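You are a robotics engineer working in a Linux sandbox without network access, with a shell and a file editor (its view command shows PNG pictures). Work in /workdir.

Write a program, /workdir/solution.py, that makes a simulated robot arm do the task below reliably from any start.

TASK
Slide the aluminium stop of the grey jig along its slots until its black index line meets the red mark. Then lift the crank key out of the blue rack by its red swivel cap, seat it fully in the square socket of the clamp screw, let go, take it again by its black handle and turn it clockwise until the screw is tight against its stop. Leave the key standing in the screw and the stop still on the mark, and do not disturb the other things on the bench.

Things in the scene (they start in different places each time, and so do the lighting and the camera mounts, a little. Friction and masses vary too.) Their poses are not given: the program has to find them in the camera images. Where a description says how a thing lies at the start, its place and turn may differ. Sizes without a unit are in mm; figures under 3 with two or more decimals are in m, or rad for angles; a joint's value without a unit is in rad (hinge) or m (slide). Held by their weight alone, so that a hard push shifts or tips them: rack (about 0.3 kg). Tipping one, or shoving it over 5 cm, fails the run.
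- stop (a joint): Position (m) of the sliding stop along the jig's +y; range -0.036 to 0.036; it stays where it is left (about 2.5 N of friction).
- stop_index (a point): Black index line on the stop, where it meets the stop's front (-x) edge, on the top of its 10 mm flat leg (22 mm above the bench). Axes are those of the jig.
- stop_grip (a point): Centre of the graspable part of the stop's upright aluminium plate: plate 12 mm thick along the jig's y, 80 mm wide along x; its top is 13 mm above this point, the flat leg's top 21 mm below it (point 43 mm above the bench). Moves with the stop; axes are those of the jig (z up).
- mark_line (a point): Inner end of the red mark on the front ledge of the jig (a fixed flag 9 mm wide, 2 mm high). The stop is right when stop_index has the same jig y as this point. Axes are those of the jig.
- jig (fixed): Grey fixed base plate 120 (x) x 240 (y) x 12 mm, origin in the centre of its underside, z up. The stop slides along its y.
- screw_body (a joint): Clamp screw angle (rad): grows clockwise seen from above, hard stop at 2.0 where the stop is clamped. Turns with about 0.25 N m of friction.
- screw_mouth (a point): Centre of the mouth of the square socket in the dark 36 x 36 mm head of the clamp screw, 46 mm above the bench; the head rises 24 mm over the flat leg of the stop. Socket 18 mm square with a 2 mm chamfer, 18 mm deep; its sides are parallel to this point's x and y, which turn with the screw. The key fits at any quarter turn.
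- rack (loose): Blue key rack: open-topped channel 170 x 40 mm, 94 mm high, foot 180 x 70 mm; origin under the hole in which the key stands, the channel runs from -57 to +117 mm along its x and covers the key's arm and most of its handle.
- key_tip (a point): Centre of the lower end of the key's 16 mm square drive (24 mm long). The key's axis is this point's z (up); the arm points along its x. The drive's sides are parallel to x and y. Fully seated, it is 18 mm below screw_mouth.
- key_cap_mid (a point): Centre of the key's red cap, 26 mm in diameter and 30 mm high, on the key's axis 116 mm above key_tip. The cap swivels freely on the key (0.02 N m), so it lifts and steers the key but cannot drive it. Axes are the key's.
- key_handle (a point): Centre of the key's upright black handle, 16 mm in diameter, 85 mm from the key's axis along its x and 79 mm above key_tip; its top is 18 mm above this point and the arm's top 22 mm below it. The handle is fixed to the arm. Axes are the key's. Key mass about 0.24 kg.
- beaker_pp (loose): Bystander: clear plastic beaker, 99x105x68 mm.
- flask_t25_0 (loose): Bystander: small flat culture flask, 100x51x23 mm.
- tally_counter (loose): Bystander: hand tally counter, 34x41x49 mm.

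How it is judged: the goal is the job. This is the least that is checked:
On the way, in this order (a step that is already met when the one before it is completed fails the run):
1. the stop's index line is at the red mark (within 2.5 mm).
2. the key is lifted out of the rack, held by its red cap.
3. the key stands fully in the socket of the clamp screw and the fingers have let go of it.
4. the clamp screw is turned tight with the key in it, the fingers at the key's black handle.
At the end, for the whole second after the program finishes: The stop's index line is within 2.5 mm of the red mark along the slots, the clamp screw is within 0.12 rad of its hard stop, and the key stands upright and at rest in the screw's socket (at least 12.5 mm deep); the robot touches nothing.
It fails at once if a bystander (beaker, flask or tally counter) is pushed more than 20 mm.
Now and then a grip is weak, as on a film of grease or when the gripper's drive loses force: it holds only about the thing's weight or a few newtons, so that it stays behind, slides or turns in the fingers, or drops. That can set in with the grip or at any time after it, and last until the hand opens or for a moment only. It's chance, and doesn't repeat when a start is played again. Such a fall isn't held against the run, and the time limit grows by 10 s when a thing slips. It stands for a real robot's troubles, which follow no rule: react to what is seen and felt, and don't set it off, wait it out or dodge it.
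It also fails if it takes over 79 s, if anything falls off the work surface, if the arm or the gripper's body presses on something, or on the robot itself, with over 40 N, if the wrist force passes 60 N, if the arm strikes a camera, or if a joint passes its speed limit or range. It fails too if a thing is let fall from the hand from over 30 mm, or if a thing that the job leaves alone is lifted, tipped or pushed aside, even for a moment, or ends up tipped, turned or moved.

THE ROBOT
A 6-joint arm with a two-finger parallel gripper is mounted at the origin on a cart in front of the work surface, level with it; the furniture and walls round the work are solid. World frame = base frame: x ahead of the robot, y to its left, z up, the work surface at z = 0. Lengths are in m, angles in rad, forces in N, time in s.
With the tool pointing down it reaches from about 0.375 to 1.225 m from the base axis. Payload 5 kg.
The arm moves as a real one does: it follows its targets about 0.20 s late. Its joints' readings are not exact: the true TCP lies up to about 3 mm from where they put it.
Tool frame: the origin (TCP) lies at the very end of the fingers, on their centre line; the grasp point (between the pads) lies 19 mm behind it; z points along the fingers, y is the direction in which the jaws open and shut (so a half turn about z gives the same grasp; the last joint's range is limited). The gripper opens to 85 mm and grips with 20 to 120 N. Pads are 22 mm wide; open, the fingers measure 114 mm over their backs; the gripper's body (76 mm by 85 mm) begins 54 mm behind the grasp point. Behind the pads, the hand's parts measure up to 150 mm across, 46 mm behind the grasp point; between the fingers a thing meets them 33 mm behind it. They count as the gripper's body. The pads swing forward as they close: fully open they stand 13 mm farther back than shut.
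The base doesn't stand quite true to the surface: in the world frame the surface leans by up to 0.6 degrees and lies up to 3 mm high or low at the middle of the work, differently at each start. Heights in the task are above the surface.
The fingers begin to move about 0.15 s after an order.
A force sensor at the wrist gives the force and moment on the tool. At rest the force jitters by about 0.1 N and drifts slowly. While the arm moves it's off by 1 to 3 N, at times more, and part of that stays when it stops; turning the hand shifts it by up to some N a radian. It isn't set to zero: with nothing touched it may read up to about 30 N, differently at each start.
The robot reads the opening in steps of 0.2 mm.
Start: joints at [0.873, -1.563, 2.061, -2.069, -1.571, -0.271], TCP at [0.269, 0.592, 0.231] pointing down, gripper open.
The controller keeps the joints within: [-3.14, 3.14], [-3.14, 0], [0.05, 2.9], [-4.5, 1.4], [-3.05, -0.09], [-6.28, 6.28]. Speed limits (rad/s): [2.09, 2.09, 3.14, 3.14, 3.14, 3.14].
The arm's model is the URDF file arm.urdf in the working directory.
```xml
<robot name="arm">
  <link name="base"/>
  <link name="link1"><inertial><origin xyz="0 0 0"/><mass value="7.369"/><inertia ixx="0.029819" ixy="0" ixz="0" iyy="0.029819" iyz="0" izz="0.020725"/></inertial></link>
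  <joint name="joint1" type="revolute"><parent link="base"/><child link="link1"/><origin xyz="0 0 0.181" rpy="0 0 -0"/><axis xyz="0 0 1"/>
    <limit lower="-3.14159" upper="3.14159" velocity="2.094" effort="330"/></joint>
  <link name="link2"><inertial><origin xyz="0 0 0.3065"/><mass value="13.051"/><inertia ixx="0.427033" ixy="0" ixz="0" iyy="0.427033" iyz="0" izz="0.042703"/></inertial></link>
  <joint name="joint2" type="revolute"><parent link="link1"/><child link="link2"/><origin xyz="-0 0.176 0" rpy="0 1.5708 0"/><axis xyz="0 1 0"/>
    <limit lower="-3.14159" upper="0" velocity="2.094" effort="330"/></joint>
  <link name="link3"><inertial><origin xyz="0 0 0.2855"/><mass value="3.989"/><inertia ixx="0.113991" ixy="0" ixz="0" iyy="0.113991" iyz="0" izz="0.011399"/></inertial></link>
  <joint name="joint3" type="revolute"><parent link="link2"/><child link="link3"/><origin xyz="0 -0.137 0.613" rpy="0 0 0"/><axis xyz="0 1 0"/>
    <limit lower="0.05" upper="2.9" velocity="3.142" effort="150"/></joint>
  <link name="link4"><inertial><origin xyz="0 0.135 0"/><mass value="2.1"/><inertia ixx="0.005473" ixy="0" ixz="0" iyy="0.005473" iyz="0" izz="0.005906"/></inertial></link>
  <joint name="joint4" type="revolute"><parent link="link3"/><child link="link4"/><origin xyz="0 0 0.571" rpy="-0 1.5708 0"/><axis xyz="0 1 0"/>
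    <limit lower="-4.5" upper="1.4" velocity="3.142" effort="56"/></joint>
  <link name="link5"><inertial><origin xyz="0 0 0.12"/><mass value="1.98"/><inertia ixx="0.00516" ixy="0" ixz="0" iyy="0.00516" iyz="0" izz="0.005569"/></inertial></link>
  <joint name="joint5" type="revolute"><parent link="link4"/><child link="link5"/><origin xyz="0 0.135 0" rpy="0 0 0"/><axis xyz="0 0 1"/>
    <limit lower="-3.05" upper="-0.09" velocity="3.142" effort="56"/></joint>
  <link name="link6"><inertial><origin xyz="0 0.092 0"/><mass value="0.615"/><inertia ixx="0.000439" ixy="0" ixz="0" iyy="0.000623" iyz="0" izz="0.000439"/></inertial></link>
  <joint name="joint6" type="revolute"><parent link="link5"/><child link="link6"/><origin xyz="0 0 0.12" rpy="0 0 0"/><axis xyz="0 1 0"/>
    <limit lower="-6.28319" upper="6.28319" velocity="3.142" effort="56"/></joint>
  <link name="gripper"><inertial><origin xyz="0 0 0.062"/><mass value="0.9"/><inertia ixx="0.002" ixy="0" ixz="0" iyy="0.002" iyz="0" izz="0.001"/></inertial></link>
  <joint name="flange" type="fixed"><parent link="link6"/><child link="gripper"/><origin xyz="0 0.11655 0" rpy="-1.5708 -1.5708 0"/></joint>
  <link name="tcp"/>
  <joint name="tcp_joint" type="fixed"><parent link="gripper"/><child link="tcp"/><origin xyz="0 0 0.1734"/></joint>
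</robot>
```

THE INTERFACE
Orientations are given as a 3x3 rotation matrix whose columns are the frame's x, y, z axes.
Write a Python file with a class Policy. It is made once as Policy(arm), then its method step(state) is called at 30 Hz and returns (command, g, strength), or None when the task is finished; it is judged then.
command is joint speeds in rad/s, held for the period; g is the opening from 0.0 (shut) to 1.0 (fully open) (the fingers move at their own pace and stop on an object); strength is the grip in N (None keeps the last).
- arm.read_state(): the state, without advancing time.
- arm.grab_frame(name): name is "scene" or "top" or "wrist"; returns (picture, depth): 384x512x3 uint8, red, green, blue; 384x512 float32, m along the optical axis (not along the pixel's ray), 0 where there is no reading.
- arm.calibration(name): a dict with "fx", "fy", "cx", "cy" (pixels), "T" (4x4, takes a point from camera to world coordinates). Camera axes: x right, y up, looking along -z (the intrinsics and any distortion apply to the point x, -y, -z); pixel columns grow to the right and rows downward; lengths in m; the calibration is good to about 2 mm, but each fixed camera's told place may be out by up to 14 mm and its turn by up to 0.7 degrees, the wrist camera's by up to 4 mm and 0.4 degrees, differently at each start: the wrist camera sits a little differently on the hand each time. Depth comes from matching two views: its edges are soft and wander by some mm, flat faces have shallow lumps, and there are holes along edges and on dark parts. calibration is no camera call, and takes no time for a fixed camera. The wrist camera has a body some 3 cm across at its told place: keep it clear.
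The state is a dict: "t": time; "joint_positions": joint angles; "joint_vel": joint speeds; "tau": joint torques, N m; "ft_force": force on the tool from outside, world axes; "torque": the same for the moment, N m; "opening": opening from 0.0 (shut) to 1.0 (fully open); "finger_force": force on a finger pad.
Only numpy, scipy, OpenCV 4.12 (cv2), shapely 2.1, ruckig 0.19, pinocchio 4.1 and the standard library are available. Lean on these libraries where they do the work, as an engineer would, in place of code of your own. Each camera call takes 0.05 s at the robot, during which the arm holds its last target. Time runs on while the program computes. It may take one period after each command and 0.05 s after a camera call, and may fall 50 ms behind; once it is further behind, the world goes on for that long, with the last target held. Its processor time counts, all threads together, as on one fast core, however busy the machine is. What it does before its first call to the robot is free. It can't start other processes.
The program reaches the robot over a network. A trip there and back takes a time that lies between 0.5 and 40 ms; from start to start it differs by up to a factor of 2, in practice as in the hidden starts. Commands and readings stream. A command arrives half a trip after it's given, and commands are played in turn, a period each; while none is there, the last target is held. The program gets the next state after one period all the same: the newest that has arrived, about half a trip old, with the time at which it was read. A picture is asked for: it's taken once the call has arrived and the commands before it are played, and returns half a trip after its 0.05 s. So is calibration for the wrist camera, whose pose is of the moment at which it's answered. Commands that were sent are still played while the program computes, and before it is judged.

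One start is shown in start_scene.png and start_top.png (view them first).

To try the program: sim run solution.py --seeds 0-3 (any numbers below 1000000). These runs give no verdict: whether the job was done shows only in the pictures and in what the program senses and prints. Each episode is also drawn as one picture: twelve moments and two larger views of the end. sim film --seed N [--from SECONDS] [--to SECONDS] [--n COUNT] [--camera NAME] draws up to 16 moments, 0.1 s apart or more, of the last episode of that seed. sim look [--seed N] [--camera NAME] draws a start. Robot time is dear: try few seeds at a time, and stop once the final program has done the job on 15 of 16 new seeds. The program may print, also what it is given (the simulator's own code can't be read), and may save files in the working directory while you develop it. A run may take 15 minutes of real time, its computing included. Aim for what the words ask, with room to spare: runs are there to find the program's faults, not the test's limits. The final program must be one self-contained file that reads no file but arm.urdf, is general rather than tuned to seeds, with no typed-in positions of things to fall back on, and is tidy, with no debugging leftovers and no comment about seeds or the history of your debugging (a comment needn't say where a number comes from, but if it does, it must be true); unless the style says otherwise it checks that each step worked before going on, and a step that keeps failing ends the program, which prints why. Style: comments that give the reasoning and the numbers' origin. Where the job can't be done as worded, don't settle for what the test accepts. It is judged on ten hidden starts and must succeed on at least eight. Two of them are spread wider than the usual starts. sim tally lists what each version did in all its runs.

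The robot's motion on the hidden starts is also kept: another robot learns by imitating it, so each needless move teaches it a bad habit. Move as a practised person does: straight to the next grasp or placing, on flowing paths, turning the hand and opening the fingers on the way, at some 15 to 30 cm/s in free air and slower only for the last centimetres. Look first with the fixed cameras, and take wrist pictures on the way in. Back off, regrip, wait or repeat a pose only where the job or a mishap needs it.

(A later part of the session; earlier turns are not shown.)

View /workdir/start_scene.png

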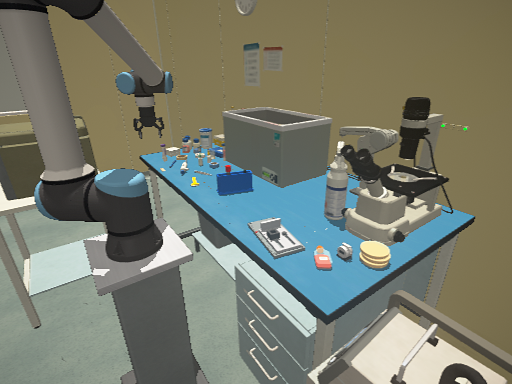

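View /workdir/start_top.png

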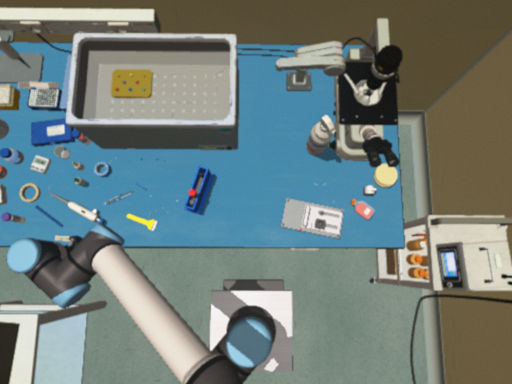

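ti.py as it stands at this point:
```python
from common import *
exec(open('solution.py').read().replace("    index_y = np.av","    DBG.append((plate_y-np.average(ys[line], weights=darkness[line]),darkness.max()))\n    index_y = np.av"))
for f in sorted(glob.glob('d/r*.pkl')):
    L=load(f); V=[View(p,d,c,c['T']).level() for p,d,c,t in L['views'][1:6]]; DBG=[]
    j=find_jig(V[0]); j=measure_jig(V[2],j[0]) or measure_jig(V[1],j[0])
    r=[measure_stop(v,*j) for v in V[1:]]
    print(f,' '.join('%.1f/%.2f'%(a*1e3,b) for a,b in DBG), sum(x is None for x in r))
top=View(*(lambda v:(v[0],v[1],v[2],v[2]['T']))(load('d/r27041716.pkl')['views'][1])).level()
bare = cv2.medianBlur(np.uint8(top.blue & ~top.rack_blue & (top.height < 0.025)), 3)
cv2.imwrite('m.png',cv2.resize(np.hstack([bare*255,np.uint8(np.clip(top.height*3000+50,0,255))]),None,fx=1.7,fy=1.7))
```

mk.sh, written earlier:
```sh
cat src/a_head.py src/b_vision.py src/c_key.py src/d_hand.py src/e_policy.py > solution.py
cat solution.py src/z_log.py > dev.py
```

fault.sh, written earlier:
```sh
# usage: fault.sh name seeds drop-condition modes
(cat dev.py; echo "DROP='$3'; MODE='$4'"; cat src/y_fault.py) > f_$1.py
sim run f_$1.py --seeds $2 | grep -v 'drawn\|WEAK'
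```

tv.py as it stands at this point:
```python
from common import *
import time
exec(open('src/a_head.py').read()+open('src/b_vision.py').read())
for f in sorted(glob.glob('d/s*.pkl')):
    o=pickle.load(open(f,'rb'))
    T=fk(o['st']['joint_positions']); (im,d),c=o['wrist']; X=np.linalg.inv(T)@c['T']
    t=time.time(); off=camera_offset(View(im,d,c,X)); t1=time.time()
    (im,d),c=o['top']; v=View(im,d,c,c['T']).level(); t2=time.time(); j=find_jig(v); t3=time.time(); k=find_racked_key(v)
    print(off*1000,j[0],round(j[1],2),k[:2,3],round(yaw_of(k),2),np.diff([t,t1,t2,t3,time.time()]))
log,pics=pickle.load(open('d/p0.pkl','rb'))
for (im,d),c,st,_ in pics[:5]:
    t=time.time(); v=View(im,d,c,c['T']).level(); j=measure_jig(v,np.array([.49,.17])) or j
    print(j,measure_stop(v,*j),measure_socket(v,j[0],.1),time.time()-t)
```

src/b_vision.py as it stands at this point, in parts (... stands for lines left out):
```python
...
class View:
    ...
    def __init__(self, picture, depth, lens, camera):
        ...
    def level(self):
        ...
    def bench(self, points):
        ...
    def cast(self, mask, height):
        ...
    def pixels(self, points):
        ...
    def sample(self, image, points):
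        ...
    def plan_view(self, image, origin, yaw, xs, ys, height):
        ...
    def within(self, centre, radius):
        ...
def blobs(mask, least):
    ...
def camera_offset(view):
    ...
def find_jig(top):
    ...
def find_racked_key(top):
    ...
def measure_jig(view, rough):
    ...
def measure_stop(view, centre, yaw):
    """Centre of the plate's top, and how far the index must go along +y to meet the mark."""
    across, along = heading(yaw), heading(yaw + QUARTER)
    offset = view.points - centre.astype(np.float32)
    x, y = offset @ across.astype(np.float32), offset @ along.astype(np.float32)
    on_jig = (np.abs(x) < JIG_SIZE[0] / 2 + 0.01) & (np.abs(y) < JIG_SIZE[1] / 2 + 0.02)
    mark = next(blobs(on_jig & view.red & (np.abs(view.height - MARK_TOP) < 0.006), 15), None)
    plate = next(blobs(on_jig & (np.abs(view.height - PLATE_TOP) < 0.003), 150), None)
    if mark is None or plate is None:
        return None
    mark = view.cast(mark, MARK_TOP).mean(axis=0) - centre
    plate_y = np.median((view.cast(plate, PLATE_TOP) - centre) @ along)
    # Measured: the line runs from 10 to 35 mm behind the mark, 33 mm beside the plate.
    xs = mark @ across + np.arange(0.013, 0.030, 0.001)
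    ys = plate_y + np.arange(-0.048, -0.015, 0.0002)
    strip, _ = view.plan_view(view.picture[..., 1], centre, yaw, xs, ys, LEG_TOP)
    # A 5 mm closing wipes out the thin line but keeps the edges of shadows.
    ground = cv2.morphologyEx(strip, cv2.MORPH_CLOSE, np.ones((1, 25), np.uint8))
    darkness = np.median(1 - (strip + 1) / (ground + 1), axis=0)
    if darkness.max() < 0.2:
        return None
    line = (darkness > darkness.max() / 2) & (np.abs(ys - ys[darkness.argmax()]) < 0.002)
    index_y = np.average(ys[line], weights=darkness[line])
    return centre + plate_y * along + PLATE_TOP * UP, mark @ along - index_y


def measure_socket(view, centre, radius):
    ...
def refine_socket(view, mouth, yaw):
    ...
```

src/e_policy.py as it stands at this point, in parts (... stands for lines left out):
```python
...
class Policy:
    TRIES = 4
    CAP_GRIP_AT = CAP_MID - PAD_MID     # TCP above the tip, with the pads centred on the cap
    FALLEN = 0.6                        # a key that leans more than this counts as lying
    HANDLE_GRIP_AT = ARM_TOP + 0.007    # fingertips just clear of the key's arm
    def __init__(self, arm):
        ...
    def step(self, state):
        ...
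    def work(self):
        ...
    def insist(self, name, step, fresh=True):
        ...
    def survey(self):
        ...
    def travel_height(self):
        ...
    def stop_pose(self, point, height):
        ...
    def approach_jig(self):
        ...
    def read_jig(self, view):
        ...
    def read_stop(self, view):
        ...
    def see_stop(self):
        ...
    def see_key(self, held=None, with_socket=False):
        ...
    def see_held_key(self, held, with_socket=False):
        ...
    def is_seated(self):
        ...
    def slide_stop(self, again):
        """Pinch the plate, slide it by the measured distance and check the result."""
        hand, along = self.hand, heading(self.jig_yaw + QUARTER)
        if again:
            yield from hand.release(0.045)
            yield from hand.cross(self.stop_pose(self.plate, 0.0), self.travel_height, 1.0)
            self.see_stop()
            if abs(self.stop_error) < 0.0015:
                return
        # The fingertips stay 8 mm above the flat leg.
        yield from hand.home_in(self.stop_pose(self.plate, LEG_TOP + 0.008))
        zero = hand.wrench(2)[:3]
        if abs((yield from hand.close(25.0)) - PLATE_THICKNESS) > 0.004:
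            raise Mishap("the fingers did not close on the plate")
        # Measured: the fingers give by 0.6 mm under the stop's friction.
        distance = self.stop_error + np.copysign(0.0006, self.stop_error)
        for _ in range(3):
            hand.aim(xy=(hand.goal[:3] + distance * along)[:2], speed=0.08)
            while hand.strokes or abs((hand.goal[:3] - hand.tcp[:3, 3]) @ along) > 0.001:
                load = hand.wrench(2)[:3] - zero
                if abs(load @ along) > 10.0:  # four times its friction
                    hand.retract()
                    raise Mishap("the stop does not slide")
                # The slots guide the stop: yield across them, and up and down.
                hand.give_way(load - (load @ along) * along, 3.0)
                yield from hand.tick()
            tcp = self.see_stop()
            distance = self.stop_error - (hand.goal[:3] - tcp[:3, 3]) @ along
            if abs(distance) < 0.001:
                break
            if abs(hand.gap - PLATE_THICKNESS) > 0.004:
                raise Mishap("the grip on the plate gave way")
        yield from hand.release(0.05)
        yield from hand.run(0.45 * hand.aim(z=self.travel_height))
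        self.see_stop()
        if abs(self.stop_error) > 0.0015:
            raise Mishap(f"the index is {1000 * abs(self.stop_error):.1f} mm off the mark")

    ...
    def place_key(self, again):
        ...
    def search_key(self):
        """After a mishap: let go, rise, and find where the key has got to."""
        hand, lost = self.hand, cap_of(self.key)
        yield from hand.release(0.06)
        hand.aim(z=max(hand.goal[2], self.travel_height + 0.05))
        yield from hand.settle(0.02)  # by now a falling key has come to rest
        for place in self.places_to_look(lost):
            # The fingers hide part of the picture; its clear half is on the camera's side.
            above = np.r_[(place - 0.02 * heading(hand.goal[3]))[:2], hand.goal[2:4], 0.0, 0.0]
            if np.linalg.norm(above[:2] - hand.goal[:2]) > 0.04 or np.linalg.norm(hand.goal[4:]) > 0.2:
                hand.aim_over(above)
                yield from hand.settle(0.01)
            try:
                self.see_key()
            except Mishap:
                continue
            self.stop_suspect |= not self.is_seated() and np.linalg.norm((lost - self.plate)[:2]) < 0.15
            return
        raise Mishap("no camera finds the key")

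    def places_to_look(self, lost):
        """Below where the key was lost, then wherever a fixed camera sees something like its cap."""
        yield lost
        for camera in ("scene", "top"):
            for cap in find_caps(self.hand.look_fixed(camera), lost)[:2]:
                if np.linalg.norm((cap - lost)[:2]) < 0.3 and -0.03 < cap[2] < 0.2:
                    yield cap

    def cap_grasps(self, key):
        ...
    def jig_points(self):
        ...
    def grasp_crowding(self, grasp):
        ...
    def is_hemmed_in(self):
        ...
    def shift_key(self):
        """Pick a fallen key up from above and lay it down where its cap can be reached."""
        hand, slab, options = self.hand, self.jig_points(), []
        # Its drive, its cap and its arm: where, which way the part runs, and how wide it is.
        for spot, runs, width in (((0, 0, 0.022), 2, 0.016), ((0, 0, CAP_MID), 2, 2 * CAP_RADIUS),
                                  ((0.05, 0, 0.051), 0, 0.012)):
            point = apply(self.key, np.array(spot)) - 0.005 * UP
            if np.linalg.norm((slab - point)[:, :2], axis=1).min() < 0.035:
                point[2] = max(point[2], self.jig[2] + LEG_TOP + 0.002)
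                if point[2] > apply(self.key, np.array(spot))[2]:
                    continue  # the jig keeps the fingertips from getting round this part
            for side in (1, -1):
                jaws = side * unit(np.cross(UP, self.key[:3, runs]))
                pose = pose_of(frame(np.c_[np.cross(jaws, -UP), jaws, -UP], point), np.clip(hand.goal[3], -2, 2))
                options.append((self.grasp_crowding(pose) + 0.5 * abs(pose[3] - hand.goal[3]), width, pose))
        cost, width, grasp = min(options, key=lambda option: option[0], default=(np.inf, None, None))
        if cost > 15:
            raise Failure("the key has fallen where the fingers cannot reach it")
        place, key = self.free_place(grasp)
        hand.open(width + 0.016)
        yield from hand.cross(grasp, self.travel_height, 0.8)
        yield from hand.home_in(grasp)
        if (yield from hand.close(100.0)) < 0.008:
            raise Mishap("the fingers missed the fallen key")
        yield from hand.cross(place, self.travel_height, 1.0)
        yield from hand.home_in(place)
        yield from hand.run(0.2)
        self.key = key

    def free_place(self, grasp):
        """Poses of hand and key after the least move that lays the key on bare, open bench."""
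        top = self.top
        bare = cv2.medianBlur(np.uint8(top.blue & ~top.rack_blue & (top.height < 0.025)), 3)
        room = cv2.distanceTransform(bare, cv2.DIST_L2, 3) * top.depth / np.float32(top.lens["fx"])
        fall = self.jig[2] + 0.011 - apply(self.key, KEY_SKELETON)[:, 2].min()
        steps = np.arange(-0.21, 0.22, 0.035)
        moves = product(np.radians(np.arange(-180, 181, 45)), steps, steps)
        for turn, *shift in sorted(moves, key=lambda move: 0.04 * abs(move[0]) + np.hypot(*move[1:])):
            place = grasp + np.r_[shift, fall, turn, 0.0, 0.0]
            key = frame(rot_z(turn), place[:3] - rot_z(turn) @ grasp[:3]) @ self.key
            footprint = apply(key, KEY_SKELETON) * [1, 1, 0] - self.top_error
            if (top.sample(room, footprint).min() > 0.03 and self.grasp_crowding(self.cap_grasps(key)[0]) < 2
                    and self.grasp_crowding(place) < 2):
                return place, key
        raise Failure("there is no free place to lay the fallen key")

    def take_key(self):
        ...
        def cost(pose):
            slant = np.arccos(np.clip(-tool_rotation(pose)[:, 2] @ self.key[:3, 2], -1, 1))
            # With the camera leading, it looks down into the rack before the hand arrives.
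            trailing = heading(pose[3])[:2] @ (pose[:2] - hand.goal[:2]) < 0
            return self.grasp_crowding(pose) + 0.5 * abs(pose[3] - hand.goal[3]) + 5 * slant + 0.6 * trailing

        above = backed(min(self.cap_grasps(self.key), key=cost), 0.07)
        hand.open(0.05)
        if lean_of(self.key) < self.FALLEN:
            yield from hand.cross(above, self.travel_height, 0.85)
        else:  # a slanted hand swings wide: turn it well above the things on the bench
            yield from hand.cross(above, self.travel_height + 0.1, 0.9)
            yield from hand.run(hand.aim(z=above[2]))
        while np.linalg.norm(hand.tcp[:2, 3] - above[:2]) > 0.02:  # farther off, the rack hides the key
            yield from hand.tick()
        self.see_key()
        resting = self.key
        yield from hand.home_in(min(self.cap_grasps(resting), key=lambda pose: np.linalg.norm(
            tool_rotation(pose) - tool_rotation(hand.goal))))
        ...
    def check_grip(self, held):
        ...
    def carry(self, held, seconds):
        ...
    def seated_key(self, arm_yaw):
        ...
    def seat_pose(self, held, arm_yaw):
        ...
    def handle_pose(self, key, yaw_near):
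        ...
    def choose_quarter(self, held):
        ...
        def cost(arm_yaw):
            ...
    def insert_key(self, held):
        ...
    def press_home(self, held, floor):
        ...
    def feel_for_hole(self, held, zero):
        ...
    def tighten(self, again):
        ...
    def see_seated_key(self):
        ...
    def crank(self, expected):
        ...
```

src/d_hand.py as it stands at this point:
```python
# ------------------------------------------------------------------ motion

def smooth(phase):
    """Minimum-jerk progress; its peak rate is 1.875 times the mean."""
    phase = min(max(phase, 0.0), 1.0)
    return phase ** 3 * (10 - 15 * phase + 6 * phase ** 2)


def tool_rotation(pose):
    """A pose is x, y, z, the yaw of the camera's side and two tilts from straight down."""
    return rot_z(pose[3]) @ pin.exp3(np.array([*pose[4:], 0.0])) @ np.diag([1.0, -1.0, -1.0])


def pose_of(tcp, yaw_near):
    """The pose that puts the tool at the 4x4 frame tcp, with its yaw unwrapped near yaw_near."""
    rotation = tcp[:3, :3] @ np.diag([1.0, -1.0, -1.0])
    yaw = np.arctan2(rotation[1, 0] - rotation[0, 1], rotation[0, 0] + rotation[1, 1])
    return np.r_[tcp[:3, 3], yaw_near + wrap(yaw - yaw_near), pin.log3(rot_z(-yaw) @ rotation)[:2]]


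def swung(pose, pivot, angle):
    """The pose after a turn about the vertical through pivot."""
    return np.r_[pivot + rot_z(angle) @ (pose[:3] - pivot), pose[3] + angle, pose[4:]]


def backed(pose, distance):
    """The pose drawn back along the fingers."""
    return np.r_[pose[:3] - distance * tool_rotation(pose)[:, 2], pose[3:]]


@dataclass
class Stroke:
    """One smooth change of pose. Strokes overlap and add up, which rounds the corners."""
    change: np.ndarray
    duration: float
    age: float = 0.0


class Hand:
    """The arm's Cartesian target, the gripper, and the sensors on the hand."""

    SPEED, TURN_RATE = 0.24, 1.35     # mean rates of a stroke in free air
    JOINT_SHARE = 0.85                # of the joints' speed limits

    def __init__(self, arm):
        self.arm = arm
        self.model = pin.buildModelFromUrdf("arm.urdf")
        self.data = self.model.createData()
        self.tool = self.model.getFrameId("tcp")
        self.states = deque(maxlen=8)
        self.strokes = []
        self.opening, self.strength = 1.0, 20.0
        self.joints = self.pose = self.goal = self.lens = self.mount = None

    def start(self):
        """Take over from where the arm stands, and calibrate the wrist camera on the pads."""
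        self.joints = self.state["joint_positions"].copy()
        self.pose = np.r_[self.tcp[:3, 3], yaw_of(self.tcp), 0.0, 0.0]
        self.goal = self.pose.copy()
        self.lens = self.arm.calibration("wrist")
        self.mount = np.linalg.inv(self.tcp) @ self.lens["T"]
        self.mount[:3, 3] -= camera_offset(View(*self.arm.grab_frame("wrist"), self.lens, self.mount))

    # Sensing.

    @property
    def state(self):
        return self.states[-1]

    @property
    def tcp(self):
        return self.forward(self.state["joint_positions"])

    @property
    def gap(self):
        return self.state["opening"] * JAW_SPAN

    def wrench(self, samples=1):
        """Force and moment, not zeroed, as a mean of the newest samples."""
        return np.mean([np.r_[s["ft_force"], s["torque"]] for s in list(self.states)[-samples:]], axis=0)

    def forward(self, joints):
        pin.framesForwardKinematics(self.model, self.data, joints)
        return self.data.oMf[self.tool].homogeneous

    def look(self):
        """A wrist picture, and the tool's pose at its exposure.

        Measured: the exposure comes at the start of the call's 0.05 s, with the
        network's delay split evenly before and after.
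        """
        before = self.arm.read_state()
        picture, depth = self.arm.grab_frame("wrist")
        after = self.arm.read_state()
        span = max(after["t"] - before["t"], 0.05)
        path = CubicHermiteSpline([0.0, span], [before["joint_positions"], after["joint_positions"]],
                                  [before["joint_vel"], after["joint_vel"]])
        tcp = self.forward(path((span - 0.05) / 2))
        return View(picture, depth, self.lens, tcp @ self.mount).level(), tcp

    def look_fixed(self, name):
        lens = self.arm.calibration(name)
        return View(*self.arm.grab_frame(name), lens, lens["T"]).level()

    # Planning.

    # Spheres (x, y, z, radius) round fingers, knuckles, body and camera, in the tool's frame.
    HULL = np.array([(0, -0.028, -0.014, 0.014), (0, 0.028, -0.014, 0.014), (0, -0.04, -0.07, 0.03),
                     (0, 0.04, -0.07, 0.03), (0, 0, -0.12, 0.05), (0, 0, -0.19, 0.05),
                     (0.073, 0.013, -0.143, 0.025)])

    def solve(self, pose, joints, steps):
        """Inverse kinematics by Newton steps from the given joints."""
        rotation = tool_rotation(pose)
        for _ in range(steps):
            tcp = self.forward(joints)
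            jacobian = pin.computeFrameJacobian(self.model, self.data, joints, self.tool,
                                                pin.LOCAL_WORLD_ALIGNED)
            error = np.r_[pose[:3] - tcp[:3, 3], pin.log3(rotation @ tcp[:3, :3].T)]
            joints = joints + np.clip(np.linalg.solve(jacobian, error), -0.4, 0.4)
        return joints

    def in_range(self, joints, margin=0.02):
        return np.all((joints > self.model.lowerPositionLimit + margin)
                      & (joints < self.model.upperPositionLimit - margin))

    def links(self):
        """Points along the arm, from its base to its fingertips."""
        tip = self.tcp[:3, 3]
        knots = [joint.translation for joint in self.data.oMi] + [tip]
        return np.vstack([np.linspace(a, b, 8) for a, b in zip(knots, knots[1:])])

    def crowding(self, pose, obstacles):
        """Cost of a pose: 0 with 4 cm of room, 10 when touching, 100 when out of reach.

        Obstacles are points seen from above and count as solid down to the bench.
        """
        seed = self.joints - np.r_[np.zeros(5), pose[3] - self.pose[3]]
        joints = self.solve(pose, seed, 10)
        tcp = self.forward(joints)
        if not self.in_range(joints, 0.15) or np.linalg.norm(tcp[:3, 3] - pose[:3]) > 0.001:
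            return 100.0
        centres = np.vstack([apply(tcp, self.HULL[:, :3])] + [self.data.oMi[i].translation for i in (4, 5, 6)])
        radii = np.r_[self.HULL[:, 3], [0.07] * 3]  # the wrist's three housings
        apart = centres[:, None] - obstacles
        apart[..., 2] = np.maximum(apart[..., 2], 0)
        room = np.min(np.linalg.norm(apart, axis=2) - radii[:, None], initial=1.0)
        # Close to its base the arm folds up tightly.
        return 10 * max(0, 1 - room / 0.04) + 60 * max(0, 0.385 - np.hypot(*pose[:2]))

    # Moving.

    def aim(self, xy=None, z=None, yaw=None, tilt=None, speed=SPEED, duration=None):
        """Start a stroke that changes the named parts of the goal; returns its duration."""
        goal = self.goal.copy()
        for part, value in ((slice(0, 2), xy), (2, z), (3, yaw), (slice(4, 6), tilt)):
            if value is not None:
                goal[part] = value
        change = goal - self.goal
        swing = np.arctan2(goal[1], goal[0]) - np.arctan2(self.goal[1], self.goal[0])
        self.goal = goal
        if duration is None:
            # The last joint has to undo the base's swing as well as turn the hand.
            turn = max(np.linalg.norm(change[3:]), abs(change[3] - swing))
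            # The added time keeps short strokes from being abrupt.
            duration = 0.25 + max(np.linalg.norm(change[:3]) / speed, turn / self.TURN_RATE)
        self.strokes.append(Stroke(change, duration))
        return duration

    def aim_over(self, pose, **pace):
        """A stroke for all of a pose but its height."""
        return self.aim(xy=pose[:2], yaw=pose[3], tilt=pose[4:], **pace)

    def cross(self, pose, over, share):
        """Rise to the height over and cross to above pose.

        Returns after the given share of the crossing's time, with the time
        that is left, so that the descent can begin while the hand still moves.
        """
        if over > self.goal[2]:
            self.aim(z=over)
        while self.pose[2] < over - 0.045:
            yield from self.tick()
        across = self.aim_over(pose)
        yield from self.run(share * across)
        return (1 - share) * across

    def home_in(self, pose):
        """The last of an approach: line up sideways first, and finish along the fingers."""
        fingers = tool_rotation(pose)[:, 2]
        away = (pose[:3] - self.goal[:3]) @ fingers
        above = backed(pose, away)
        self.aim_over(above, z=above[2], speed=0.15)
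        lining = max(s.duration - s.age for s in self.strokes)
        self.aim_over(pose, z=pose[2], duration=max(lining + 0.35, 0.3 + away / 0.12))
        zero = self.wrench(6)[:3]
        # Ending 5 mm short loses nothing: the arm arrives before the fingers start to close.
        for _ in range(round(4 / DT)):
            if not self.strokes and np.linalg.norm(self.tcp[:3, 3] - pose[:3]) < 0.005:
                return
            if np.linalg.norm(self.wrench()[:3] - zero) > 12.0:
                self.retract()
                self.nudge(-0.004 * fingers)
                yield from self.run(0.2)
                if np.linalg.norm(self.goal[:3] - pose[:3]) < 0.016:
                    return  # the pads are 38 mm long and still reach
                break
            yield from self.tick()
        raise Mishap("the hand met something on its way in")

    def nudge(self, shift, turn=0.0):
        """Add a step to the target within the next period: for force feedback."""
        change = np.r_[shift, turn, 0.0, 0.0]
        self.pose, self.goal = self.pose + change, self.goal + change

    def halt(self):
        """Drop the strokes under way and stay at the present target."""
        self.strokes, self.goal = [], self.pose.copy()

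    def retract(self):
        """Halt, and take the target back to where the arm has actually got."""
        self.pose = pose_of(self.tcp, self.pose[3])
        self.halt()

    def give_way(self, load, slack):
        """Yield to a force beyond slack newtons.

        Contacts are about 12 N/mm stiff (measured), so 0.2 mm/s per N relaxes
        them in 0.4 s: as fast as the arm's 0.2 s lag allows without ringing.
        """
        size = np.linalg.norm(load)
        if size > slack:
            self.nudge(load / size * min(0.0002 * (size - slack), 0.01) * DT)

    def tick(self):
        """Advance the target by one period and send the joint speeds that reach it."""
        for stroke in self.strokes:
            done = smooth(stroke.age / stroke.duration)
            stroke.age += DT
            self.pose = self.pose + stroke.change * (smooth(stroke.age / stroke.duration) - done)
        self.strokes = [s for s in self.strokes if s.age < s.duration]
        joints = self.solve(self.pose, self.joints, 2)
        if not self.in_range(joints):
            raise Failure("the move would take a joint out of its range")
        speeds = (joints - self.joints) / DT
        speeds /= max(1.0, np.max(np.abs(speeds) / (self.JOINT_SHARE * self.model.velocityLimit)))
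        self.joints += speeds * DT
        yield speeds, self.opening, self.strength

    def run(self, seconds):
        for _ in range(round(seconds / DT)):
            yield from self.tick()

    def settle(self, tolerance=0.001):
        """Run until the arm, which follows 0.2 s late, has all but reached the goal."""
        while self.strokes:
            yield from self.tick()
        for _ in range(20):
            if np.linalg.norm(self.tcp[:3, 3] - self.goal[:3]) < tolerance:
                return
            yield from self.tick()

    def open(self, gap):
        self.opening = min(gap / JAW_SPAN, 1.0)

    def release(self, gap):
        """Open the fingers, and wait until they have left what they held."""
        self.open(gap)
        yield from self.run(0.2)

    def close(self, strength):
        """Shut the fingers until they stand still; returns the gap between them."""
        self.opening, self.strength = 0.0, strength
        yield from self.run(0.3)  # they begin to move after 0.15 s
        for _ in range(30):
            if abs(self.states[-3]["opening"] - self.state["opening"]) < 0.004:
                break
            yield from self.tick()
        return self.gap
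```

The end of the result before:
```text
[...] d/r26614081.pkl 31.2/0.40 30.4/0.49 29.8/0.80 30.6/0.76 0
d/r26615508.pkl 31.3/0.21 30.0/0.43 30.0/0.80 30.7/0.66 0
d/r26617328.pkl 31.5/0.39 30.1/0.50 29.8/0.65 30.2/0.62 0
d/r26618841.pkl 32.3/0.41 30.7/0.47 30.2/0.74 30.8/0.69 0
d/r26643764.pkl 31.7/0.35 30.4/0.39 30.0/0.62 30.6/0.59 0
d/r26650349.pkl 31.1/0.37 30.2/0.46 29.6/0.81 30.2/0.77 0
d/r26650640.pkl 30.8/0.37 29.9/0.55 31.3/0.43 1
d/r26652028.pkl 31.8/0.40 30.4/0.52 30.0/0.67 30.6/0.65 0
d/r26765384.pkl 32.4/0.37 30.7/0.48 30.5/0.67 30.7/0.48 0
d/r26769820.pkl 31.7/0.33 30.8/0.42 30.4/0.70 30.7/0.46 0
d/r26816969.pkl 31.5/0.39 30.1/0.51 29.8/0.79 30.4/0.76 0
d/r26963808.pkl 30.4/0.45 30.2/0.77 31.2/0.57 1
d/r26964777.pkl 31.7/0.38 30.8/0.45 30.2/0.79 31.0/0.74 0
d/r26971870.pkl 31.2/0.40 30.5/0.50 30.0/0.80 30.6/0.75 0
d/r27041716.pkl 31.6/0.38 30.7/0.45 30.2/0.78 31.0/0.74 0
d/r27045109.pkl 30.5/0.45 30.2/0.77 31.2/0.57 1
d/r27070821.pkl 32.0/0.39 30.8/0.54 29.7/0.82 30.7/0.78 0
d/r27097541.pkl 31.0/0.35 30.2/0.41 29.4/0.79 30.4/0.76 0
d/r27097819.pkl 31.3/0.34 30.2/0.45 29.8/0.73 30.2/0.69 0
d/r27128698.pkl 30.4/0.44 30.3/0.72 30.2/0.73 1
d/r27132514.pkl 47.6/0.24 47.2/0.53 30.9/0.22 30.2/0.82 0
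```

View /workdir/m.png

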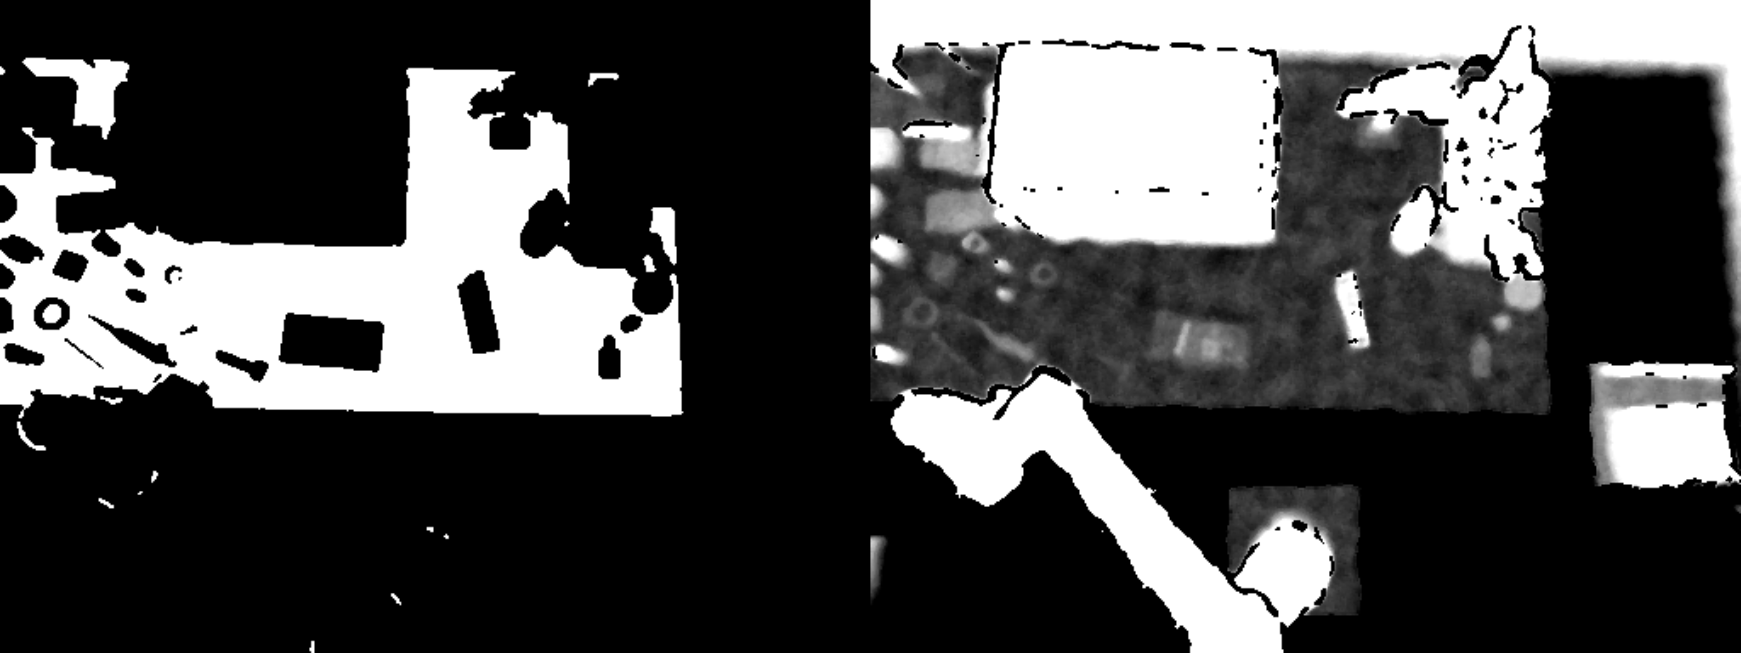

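```bash
cd /workdir; python3 - <<'E'
def rep(a,b,cnt=1):
    global s
    assert s.count(a)>=1,a
    s=s.replace(a,b)
s=open('src/b_vision.py').read()
rep("33 mm beside the plate","30 mm from the plate's middle")
rep("np.arange(-0.048, -0.015, 0.0002)","np.arange(-0.040, -0.020, 0.0002)")
rep('''    if darkness.max() < 0.2:''','''    darkness[np.abs(ys - ys.mean()) > 0.005] = 0  # farther out lie the edges of plate and head
    if darkness.max() < 0.12:''')
open('src/b_vision.py','w').write(s)
s=open('src/e_policy.py').read()
rep('''                hand.give_way(load - (load @ along) * along, 3.0)
''','''                hand.give_way(load - (load @ along) * along, 3.0)
                self.plate[:2] = hand.tcp[:2, 3]
''')
rep('''            try:
                self.see_key()
            except Mishap:
                continue
''','''            try:
                yield from self.watch_key()
            except Mishap:
                continue
''')
rep("        yield from hand.settle(0.02)  # by now a falling key has come to rest\n","        yield from hand.settle(0.02)\n")
rep('''    def places_to_look(''','''    def watch_key(self):
        """Look until two pictures agree: a fallen key may still be rolling."""
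        self.see_key()
        for _ in range(8):
            before = apply(self.key, KEY_SKELETON)
            yield from self.hand.run(0.2)
            self.see_key()
            if np.abs(apply(self.key, KEY_SKELETON) - before).max() < 0.004:
                return

    def places_to_look(''')
rep("steps = np.arange(-0.21, 0.22, 0.035)","steps = np.arange(-0.27, 0.28, 0.03)")
rep("min() > 0.03 and self.grasp_crowding(self.cap_grasps(key)[0]) < 2","min() > 0.02 and self.grasp_crowding(self.cap_grasps(key)[0]) < 4")
rep("self.grasp_crowding(place) < 2","self.grasp_crowding(place) < 4")
rep('''        yield from hand.cross(grasp, self.travel_height, 0.8)
        yield from hand.home_in(grasp)
''','''        yield from hand.cross(grasp, self.travel_height, 0.9)
        yield from hand.home_in(grasp)
''')
open('src/e_policy.py','w').write(s)
s=open('src/d_hand.py').read()
a=s.index("        yield from self.run(0.3)  # they"); b=s.index("        return self.gap")
s=s[:a]+'''        zero = self.wrench(2)[:3]
        for period in range(40):
            # They begin to move after 0.15 s.
            if period > 8 and abs(self.states[-3]["opening"] - self.state["opening"]) < 0.004:
                break
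            self.give_way(self.wrench()[:3] - zero, 10.0)  # the pads swing forward as they shut
            yield from self.tick()
'''+s[b:]
open('src/d_hand.py','w').write(s)
E
sh mk.sh; python3 ti.py | awk '{print $2,$3,$4,$5,$6}' | tail -4; sh fault.sh b 25-26 'share>.25' '' | grep -v 'stop t='; sh fault.sh c 31-34 'share>.5' '' | grep -v 'stop t='
```

```text
31.0/0.35 30.2/0.41 29.4/0.79 30.4/0.76 0
31.3/0.34 30.2/0.45 29.8/0.73 30.2/0.69 0
30.4/0.44 30.3/0.72 30.2/0.73 1 
32.7/0.20 30.6/0.50 30.9/0.22 30.2/0.82 0
seed 25: ran (41.95 s, 0.42 s of it while the program computed)
  peaks (forces smoothed over 0.04 s; joint_speed as a share of its limit): {'wrist_N': 13.09, 'joint_speed': 0.81}
  printed:
      key t=8.1  [ 25.5   5.5 172.1] rel mouth [  65.6 -337.7  -37.6] lean 1.5 dyaw 0.484 screw 0.16
      key t=10.2 held [ 0.9  0.5 97.7] rel mouth [  65.5 -335.8   23.2] lean 0.6 dyaw 0.472 screw 0.16
      INJECT drop t=11.1
    11.6 s, seating the key: the cap is not between the fingers.
      key t=12.6  [ 48.7 -18.4 208.1] rel mouth [  32.4 -127.   -25. ] lean 87.4 dyaw -0.210 screw 0.16
      key t=12.9  [ 41.5 -14.6 208.3] rel mouth [  32.7 -127.8  -25.1] lean 87.3 dyaw -0.206 screw 0.16
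      key t=21.5  [115.9   1.4 211.5] rel mouth [ 247.8 -165.   -37.9] lean 87.2 dyaw -0.222 screw 0.16
      key t=21.8  [115.    1.5 220.7] rel mouth [ 246.1 -164.5  -37.9] lean 87.2 dyaw -0.227 screw 0.16
      key t=27.6  [ 84.2   0.5 146.3] rel mouth [ 247.  -165.3  -37.6] lean 87.4 dyaw -0.228 screw 0.16
      key t=30.1 held [89.  -0.2 67.9] rel mouth [ 248.1 -165.1   98.1] lean 86.3 dyaw -0.227 screw 0.16
      key t=32.2 held [90.7  0.1 66.2] rel mouth [-0.5 -4.9 45.4] lean 1.9 dyaw 0.010 screw 0.16
      key t=34.0 held [90.7  1.1 65.5] rel mouth [ -0.5  -0.8 -17.3] lean 0.6 dyaw -0.001 screw 0.16
      key t=35.5  [ 89.8  23.1 131.2] rel mouth [ -0.4   0.5 -17.2] lean 0.8 dyaw 0.011 screw 0.16
      key t=40.5  [ 85.   -2.7 140.4] rel mouth [  0.7   1.  -17.1] lean 0.1 dyaw -0.359 screw 0.16
    Done: index 0.7 mm from the mark, key 17.1 mm deep and leaning 0.1 degrees, screw about 0.04 rad from its stop.
    d/r27235797.pkl
seed 26: ran (44.6 s, 0.49 s of it while the program computed)
  peaks (forces smoothed over 0.04 s; joint_speed as a share of its limit): {'wrist_N': 15.61, 'joint_speed': 0.83}
  printed:
      key t=7.8  [ 16.9 -15.8 172.1] rel mouth [  85.3 -243.7  -38.8] lean 1.4 dyaw -0.171 screw 0.21
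      key t=10.0 held [ 0.7 -0.1 97.9] rel mouth [  85.8 -241.7   23.4] lean 0.3 dyaw -0.184 screw 0.21
      INJECT drop t=10.8
    11.2 s, seating the key: the cap is not between the fingers.
      key t=11.7  [ 68.8 -91.2 200.2] rel mouth [ 88.2 -83.5 -25.5] lean 77.4 dyaw 0.577 screw 0.21
      key t=12.0  [ 70.  -92.9 207.2] rel mouth [ 89.8 -84.5 -25.9] lean 77.2 dyaw 0.589 screw 0.21
    15.6 s, seating the key: the fingers missed the fallen key.
      key t=17.6  [  -9.  -111.3  220. ] rel mouth [122.9 -73.  -37.2] lean 71.5 dyaw -0.639 screw 0.21
      key t=17.9  [ -12.  -118.   219.8] rel mouth [122.4 -73.  -37.2] lean 71.5 dyaw -0.642 screw 0.21
      key t=25.5  [-111.9   -1.8  208.4] rel mouth [ 183.6 -195.9  -36.2] lean 87.7 dyaw -0.624 screw 0.21
      key t=25.8  [-112.5   -1.   218.4] rel mouth [ 183.8 -195.5  -36.2] lean 87.6 dyaw -0.621 screw 0.21
      key t=29.5  [ 64.3  -1.6 159.3] rel mouth [ 183.  -192.4  -37.8] lean 87.4 dyaw -0.623 screw 0.21
      key t=32.0 held [73.2  0.3 85.3] rel mouth [ 184.  -192.9   89.1] lean 85.9 dyaw -0.628 screw 0.21
      key t=33.8 held [75.6  0.4 83.4] rel mouth [-0.  -6.9 47. ] lean 2.5 dyaw 0.016 screw 0.21
      key t=35.7 held [75.8  1.6 83. ] rel mouth [ -0.6  -0.8 -17.8] lean 0.6 dyaw 0.000 screw 0.21
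      key t=38.2  [ 50.  -41.7 150.4] rel mouth [  2.   -0.1 -17.7] lean 0.3 dyaw -0.001 screw 0.21
      key t=43.2  [ 84.7  -1.6 141.6] rel mouth [ -0.2  -0.9 -17.8] lean 0.5 dyaw -0.320 screw 0.21
    Done: index 1.1 mm from the mark, key 17.8 mm deep and leaning 0.5 degrees, screw about 0.03 rad from its stop.
    d/r27237427.pkl
2 run
seed 31: ran (30.68 s, 0.63 s of it while the program computed)
  peaks (forces smoothed over 0.04 s; joint_speed as a share of its limit): {'wrist_N': 8.53, 'joint_speed': 0.7}
  printed:
      key t=9.3  [ 19.9   6.2 171.1] rel mouth [ 93.5 427.2 -38.7] lean 1.6 dyaw -0.239 screw 0.01
      key t=11.4 held [ 2.3  0.9 98.2] rel mouth [ 92.8 427.2  21.5] lean 0.7 dyaw -0.238 screw 0.01
      INJECT drop t=12.8
    13.2 s, seating the key: the cap is not between the fingers.
      key t=13.8  [ 72.2  49.2 185.7] rel mouth [ 55.6  90.3 -11.3] lean 93.5 dyaw 0.409 screw 0.01
      key t=14.1  [ 70.6  62.9 194.9] rel mouth [ 69.1  87.5 -13.9] lean 94.1 dyaw 0.497 screw 0.01
      key t=14.3  [ 70.9  62.8 195.1] rel mouth [ 69.   87.9 -13.8] lean 94.3 dyaw 0.495 screw 0.01
    18.1 s, seating the key: the fingers missed the fallen key.
      key t=20.2  [  14.7 -108.3  197.8] rel mouth [ 69.9  87.  -14.6] lean 93.9 dyaw 0.485 screw 0.01
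      key t=20.5  [  20.5 -113.5  197.5] rel mouth [ 69.4  86.3 -14.2] lean 94.3 dyaw 0.497 screw 0.01
    23.8 s, seating the key: the fingers missed the fallen key.
      key t=25.9  [  14.6 -108.2  197.4] rel mouth [ 70.3  85.3 -14.2] lean 94.4 dyaw 0.495 screw 0.01
      key t=26.1  [  20.9 -113.3  197.4] rel mouth [ 70.3  84.8 -14.1] lean 94.5 dyaw 0.495 screw 0.01
    29.4 s, seating the key: the fingers missed the fallen key.
    Stopped: seating the key failed 4 times.
    d/r27290246.pkl
seed 32: ran (29.22 s, 0.25 s of it while the program computed)
  peaks (forces smoothed over 0.04 s; joint_speed as a share of its limit): {'wrist_N': 14.71, 'joint_speed': 0.84}
  printed:
      key t=8.1  [ 20.6  -0.6 172.9] rel mouth [ 126.7 -269.6  -38.6] lean 1.3 dyaw 0.163 screw 0.20
      key t=10.3 held [ 1.1 -0.9 97.9] rel mouth [ 126.6 -268.5   22.1] lean 0.5 dyaw 0.158 screw 0.20
      INJECT drop t=11.3
    11.8 s, seating the key: the cap is not between the fingers.
      key t=12.3  [ 57.8 -88.8 195.7] rel mouth [ 92.5 -49.7 -23.5] lean 79.5 dyaw 0.243 screw 0.20
      key t=12.7  [ 58.4 -88.8 205.1] rel mouth [ 92.5 -50.1 -23.6] lean 79.5 dyaw 0.240 screw 0.20
      key t=14.5  [ 70.1  -0.8 158.7] rel mouth [ 92.8 -47.8 -23.2] lean 79.5 dyaw 0.257 screw 0.20
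      key t=16.8 held [78.1  0.5 81. ] rel mouth [ 93.1 -47.7  85.1] lean 78.0 dyaw 0.258 screw 0.20
      key t=18.4 held [80.2  0.5 78.9] rel mouth [-0.8 -3.5 48.9] lean 2.8 dyaw 0.020 screw 0.21
      key t=20.3 held [80.6  1.5 78.5] rel mouth [ -0.5  -1.  -17.8] lean 0.5 dyaw -0.000 screw 0.21
      key t=22.8  [ 52.1 -44.1 151. ] rel mouth [  0.5   1.9 -17.6] lean 0.4 dyaw -0.011 screw 0.21
      key t=27.8  [ 85.3  -2.1 141.8] rel mouth [  2.4  -0.3 -17.5] lean 1.2 dyaw -0.329 screw 0.21
    Done: index 0.2 mm from the mark, key 17.5 mm deep and leaning 1.2 degrees, screw about 0.03 rad from its stop.
    d/r27301034.pkl
seed 33: ran (45.17 s, 0.41 s of it while the program computed)
  peaks (forces smoothed over 0.04 s; joint_speed as a share of its limit): {'wrist_N': 30.85, 'joint_speed': 0.67}
  printed:
      key t=9.4  [ 26.2   2.8 174.9] rel mouth [ 85.9 511.  -41.9] lean 0.9 dyaw 0.485 screw 0.31
      key t=11.6 held [-0.4 -1.  97.8] rel mouth [ 86.4 509.1  18.7] lean 0.5 dyaw 0.493 screw 0.31
      INJECT drop t=13.1
    13.6 s, seating the key: the cap is not between the fingers.
      key t=14.6  [ 12.8  40.8 195.3] rel mouth [ 53.8  74.  -12.7] lean 88.5 dyaw -0.635 screw 0.31
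      key t=14.9  [  4.8  43.9 193.7] rel mouth [ 53.5  73.8 -11.1] lean 90.4 dyaw -0.636 screw 0.31
      key t=23.1  [116.3   1.  209.8] rel mouth [-41.8 341.  -37.8] lean 87.3 dyaw 0.140 screw 0.31
      key t=23.5  [116.1   1.7 219.6] rel mouth [-42.  341.2 -37.8] lean 87.1 dyaw 0.140 screw 0.31
      key t=25.4  [ 84.   -1.1 147.9] rel mouth [-42.4 342.6 -37. ] lean 87.0 dyaw 0.142 screw 0.31
      key t=27.9 held [89.   0.2 68.8] rel mouth [-41.4 341.6  90.5] lean 86.0 dyaw 0.138 screw 0.31
      key t=29.5 held [90.5  0.3 67.1] rel mouth [ 0.6  9.  48.9] lean 2.6 dyaw 0.003 screw 0.31
    30.6 s: the key is on the socket's rim; feeling for the hole.
      key t=35.9 held [91.2  0.  66.2] rel mouth [  2.5   3.3 -17.7] lean 0.5 dyaw -0.002 screw 0.31
      key t=38.8  [ 47.5 -40.3 150.8] rel mouth [ -0.3   2.2 -17.5] lean 0.7 dyaw 0.004 screw 0.31
      key t=43.8  [ 84.8  -2.7 141.3] rel mouth [  1.3  -0.7 -17.6] lean 0.3 dyaw -0.222 screw 0.31
    Done: index 1.3 mm from the mark, key 17.6 mm deep and leaning 0.3 degrees, screw about 0.03 rad from its stop.
    d/r27316927.pkl
seed 34: ran (45.24 s, 0.32 s of it while the program computed)
  peaks (forces smoothed over 0.04 s; joint_speed as a share of its limit): {'wrist_N': 18.27, 'joint_speed': 0.84}
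  printed:
      key t=8.5  [ 28.    6.5 173.7] rel mouth [   6.  -306.5  -39.9] lean 0.6 dyaw 0.466 screw 0.24
      key t=10.6 held [ 0.7  0.7 98. ] rel mouth [   5.8 -306.5   20.5] lean 0.3 dyaw 0.469 screw 0.24
      INJECT drop t=11.7
    12.2 s, seating the key: the cap is not between the fingers.
      key t=12.7  [ 77.2 -51.7 198.5] rel mouth [ 41.1 -85.4 -24.9] lean 82.2 dyaw -0.142 screw 0.24
      key t=13.1  [ 77.3 -52.1 207.2] rel mouth [ 41.5 -85.5 -25. ] lean 82.1 dyaw -0.137 screw 0.24
      key t=21.1  [114.2   1.  209.8] rel mouth [246.1 -11.9 -38.3] lean 87.1 dyaw -0.149 screw 0.24
      key t=21.4  [115.3   1.3 219.9] rel mouth [246.2 -12.5 -37.9] lean 87.4 dyaw -0.154 screw 0.24
      key t=27.2  [ 82.8  -0.6 145.9] rel mouth [246.3 -11.8 -37.7] lean 87.5 dyaw -0.150 screw 0.24
      key t=29.7 held [88.4 -0.6 69.2] rel mouth [247.6 -11.2  98.3] lean 85.9 dyaw -0.142 screw 0.24
      key t=31.7 held [89.9 -0.  66.7] rel mouth [-0.4 -4.8 46. ] lean 2.3 dyaw 0.018 screw 0.24
    32.9 s: the key is on the socket's rim; feeling for the hole.
      key t=37.5 held [90.3  0.8 66.2] rel mouth [ -0.1  -3.3 -17.9] lean 0.5 dyaw -0.001 screw 0.24
      key t=38.9  [ 85.7  22.3 132.4] rel mouth [  1.2  -1.4 -17.7] lean 0.3 dyaw 0.004 screw 0.24
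      key t=43.8  [ 84.9   0.5 141.4] rel mouth [  1.   -1.8 -17.7] lean 0.5 dyaw -0.301 screw 0.24
    Done: index 0.1 mm from the mark, key 17.7 mm deep and leaning 0.5 degrees, screw about 0.03 rad from its stop.
    d/r27305694.pkl
4 run
```

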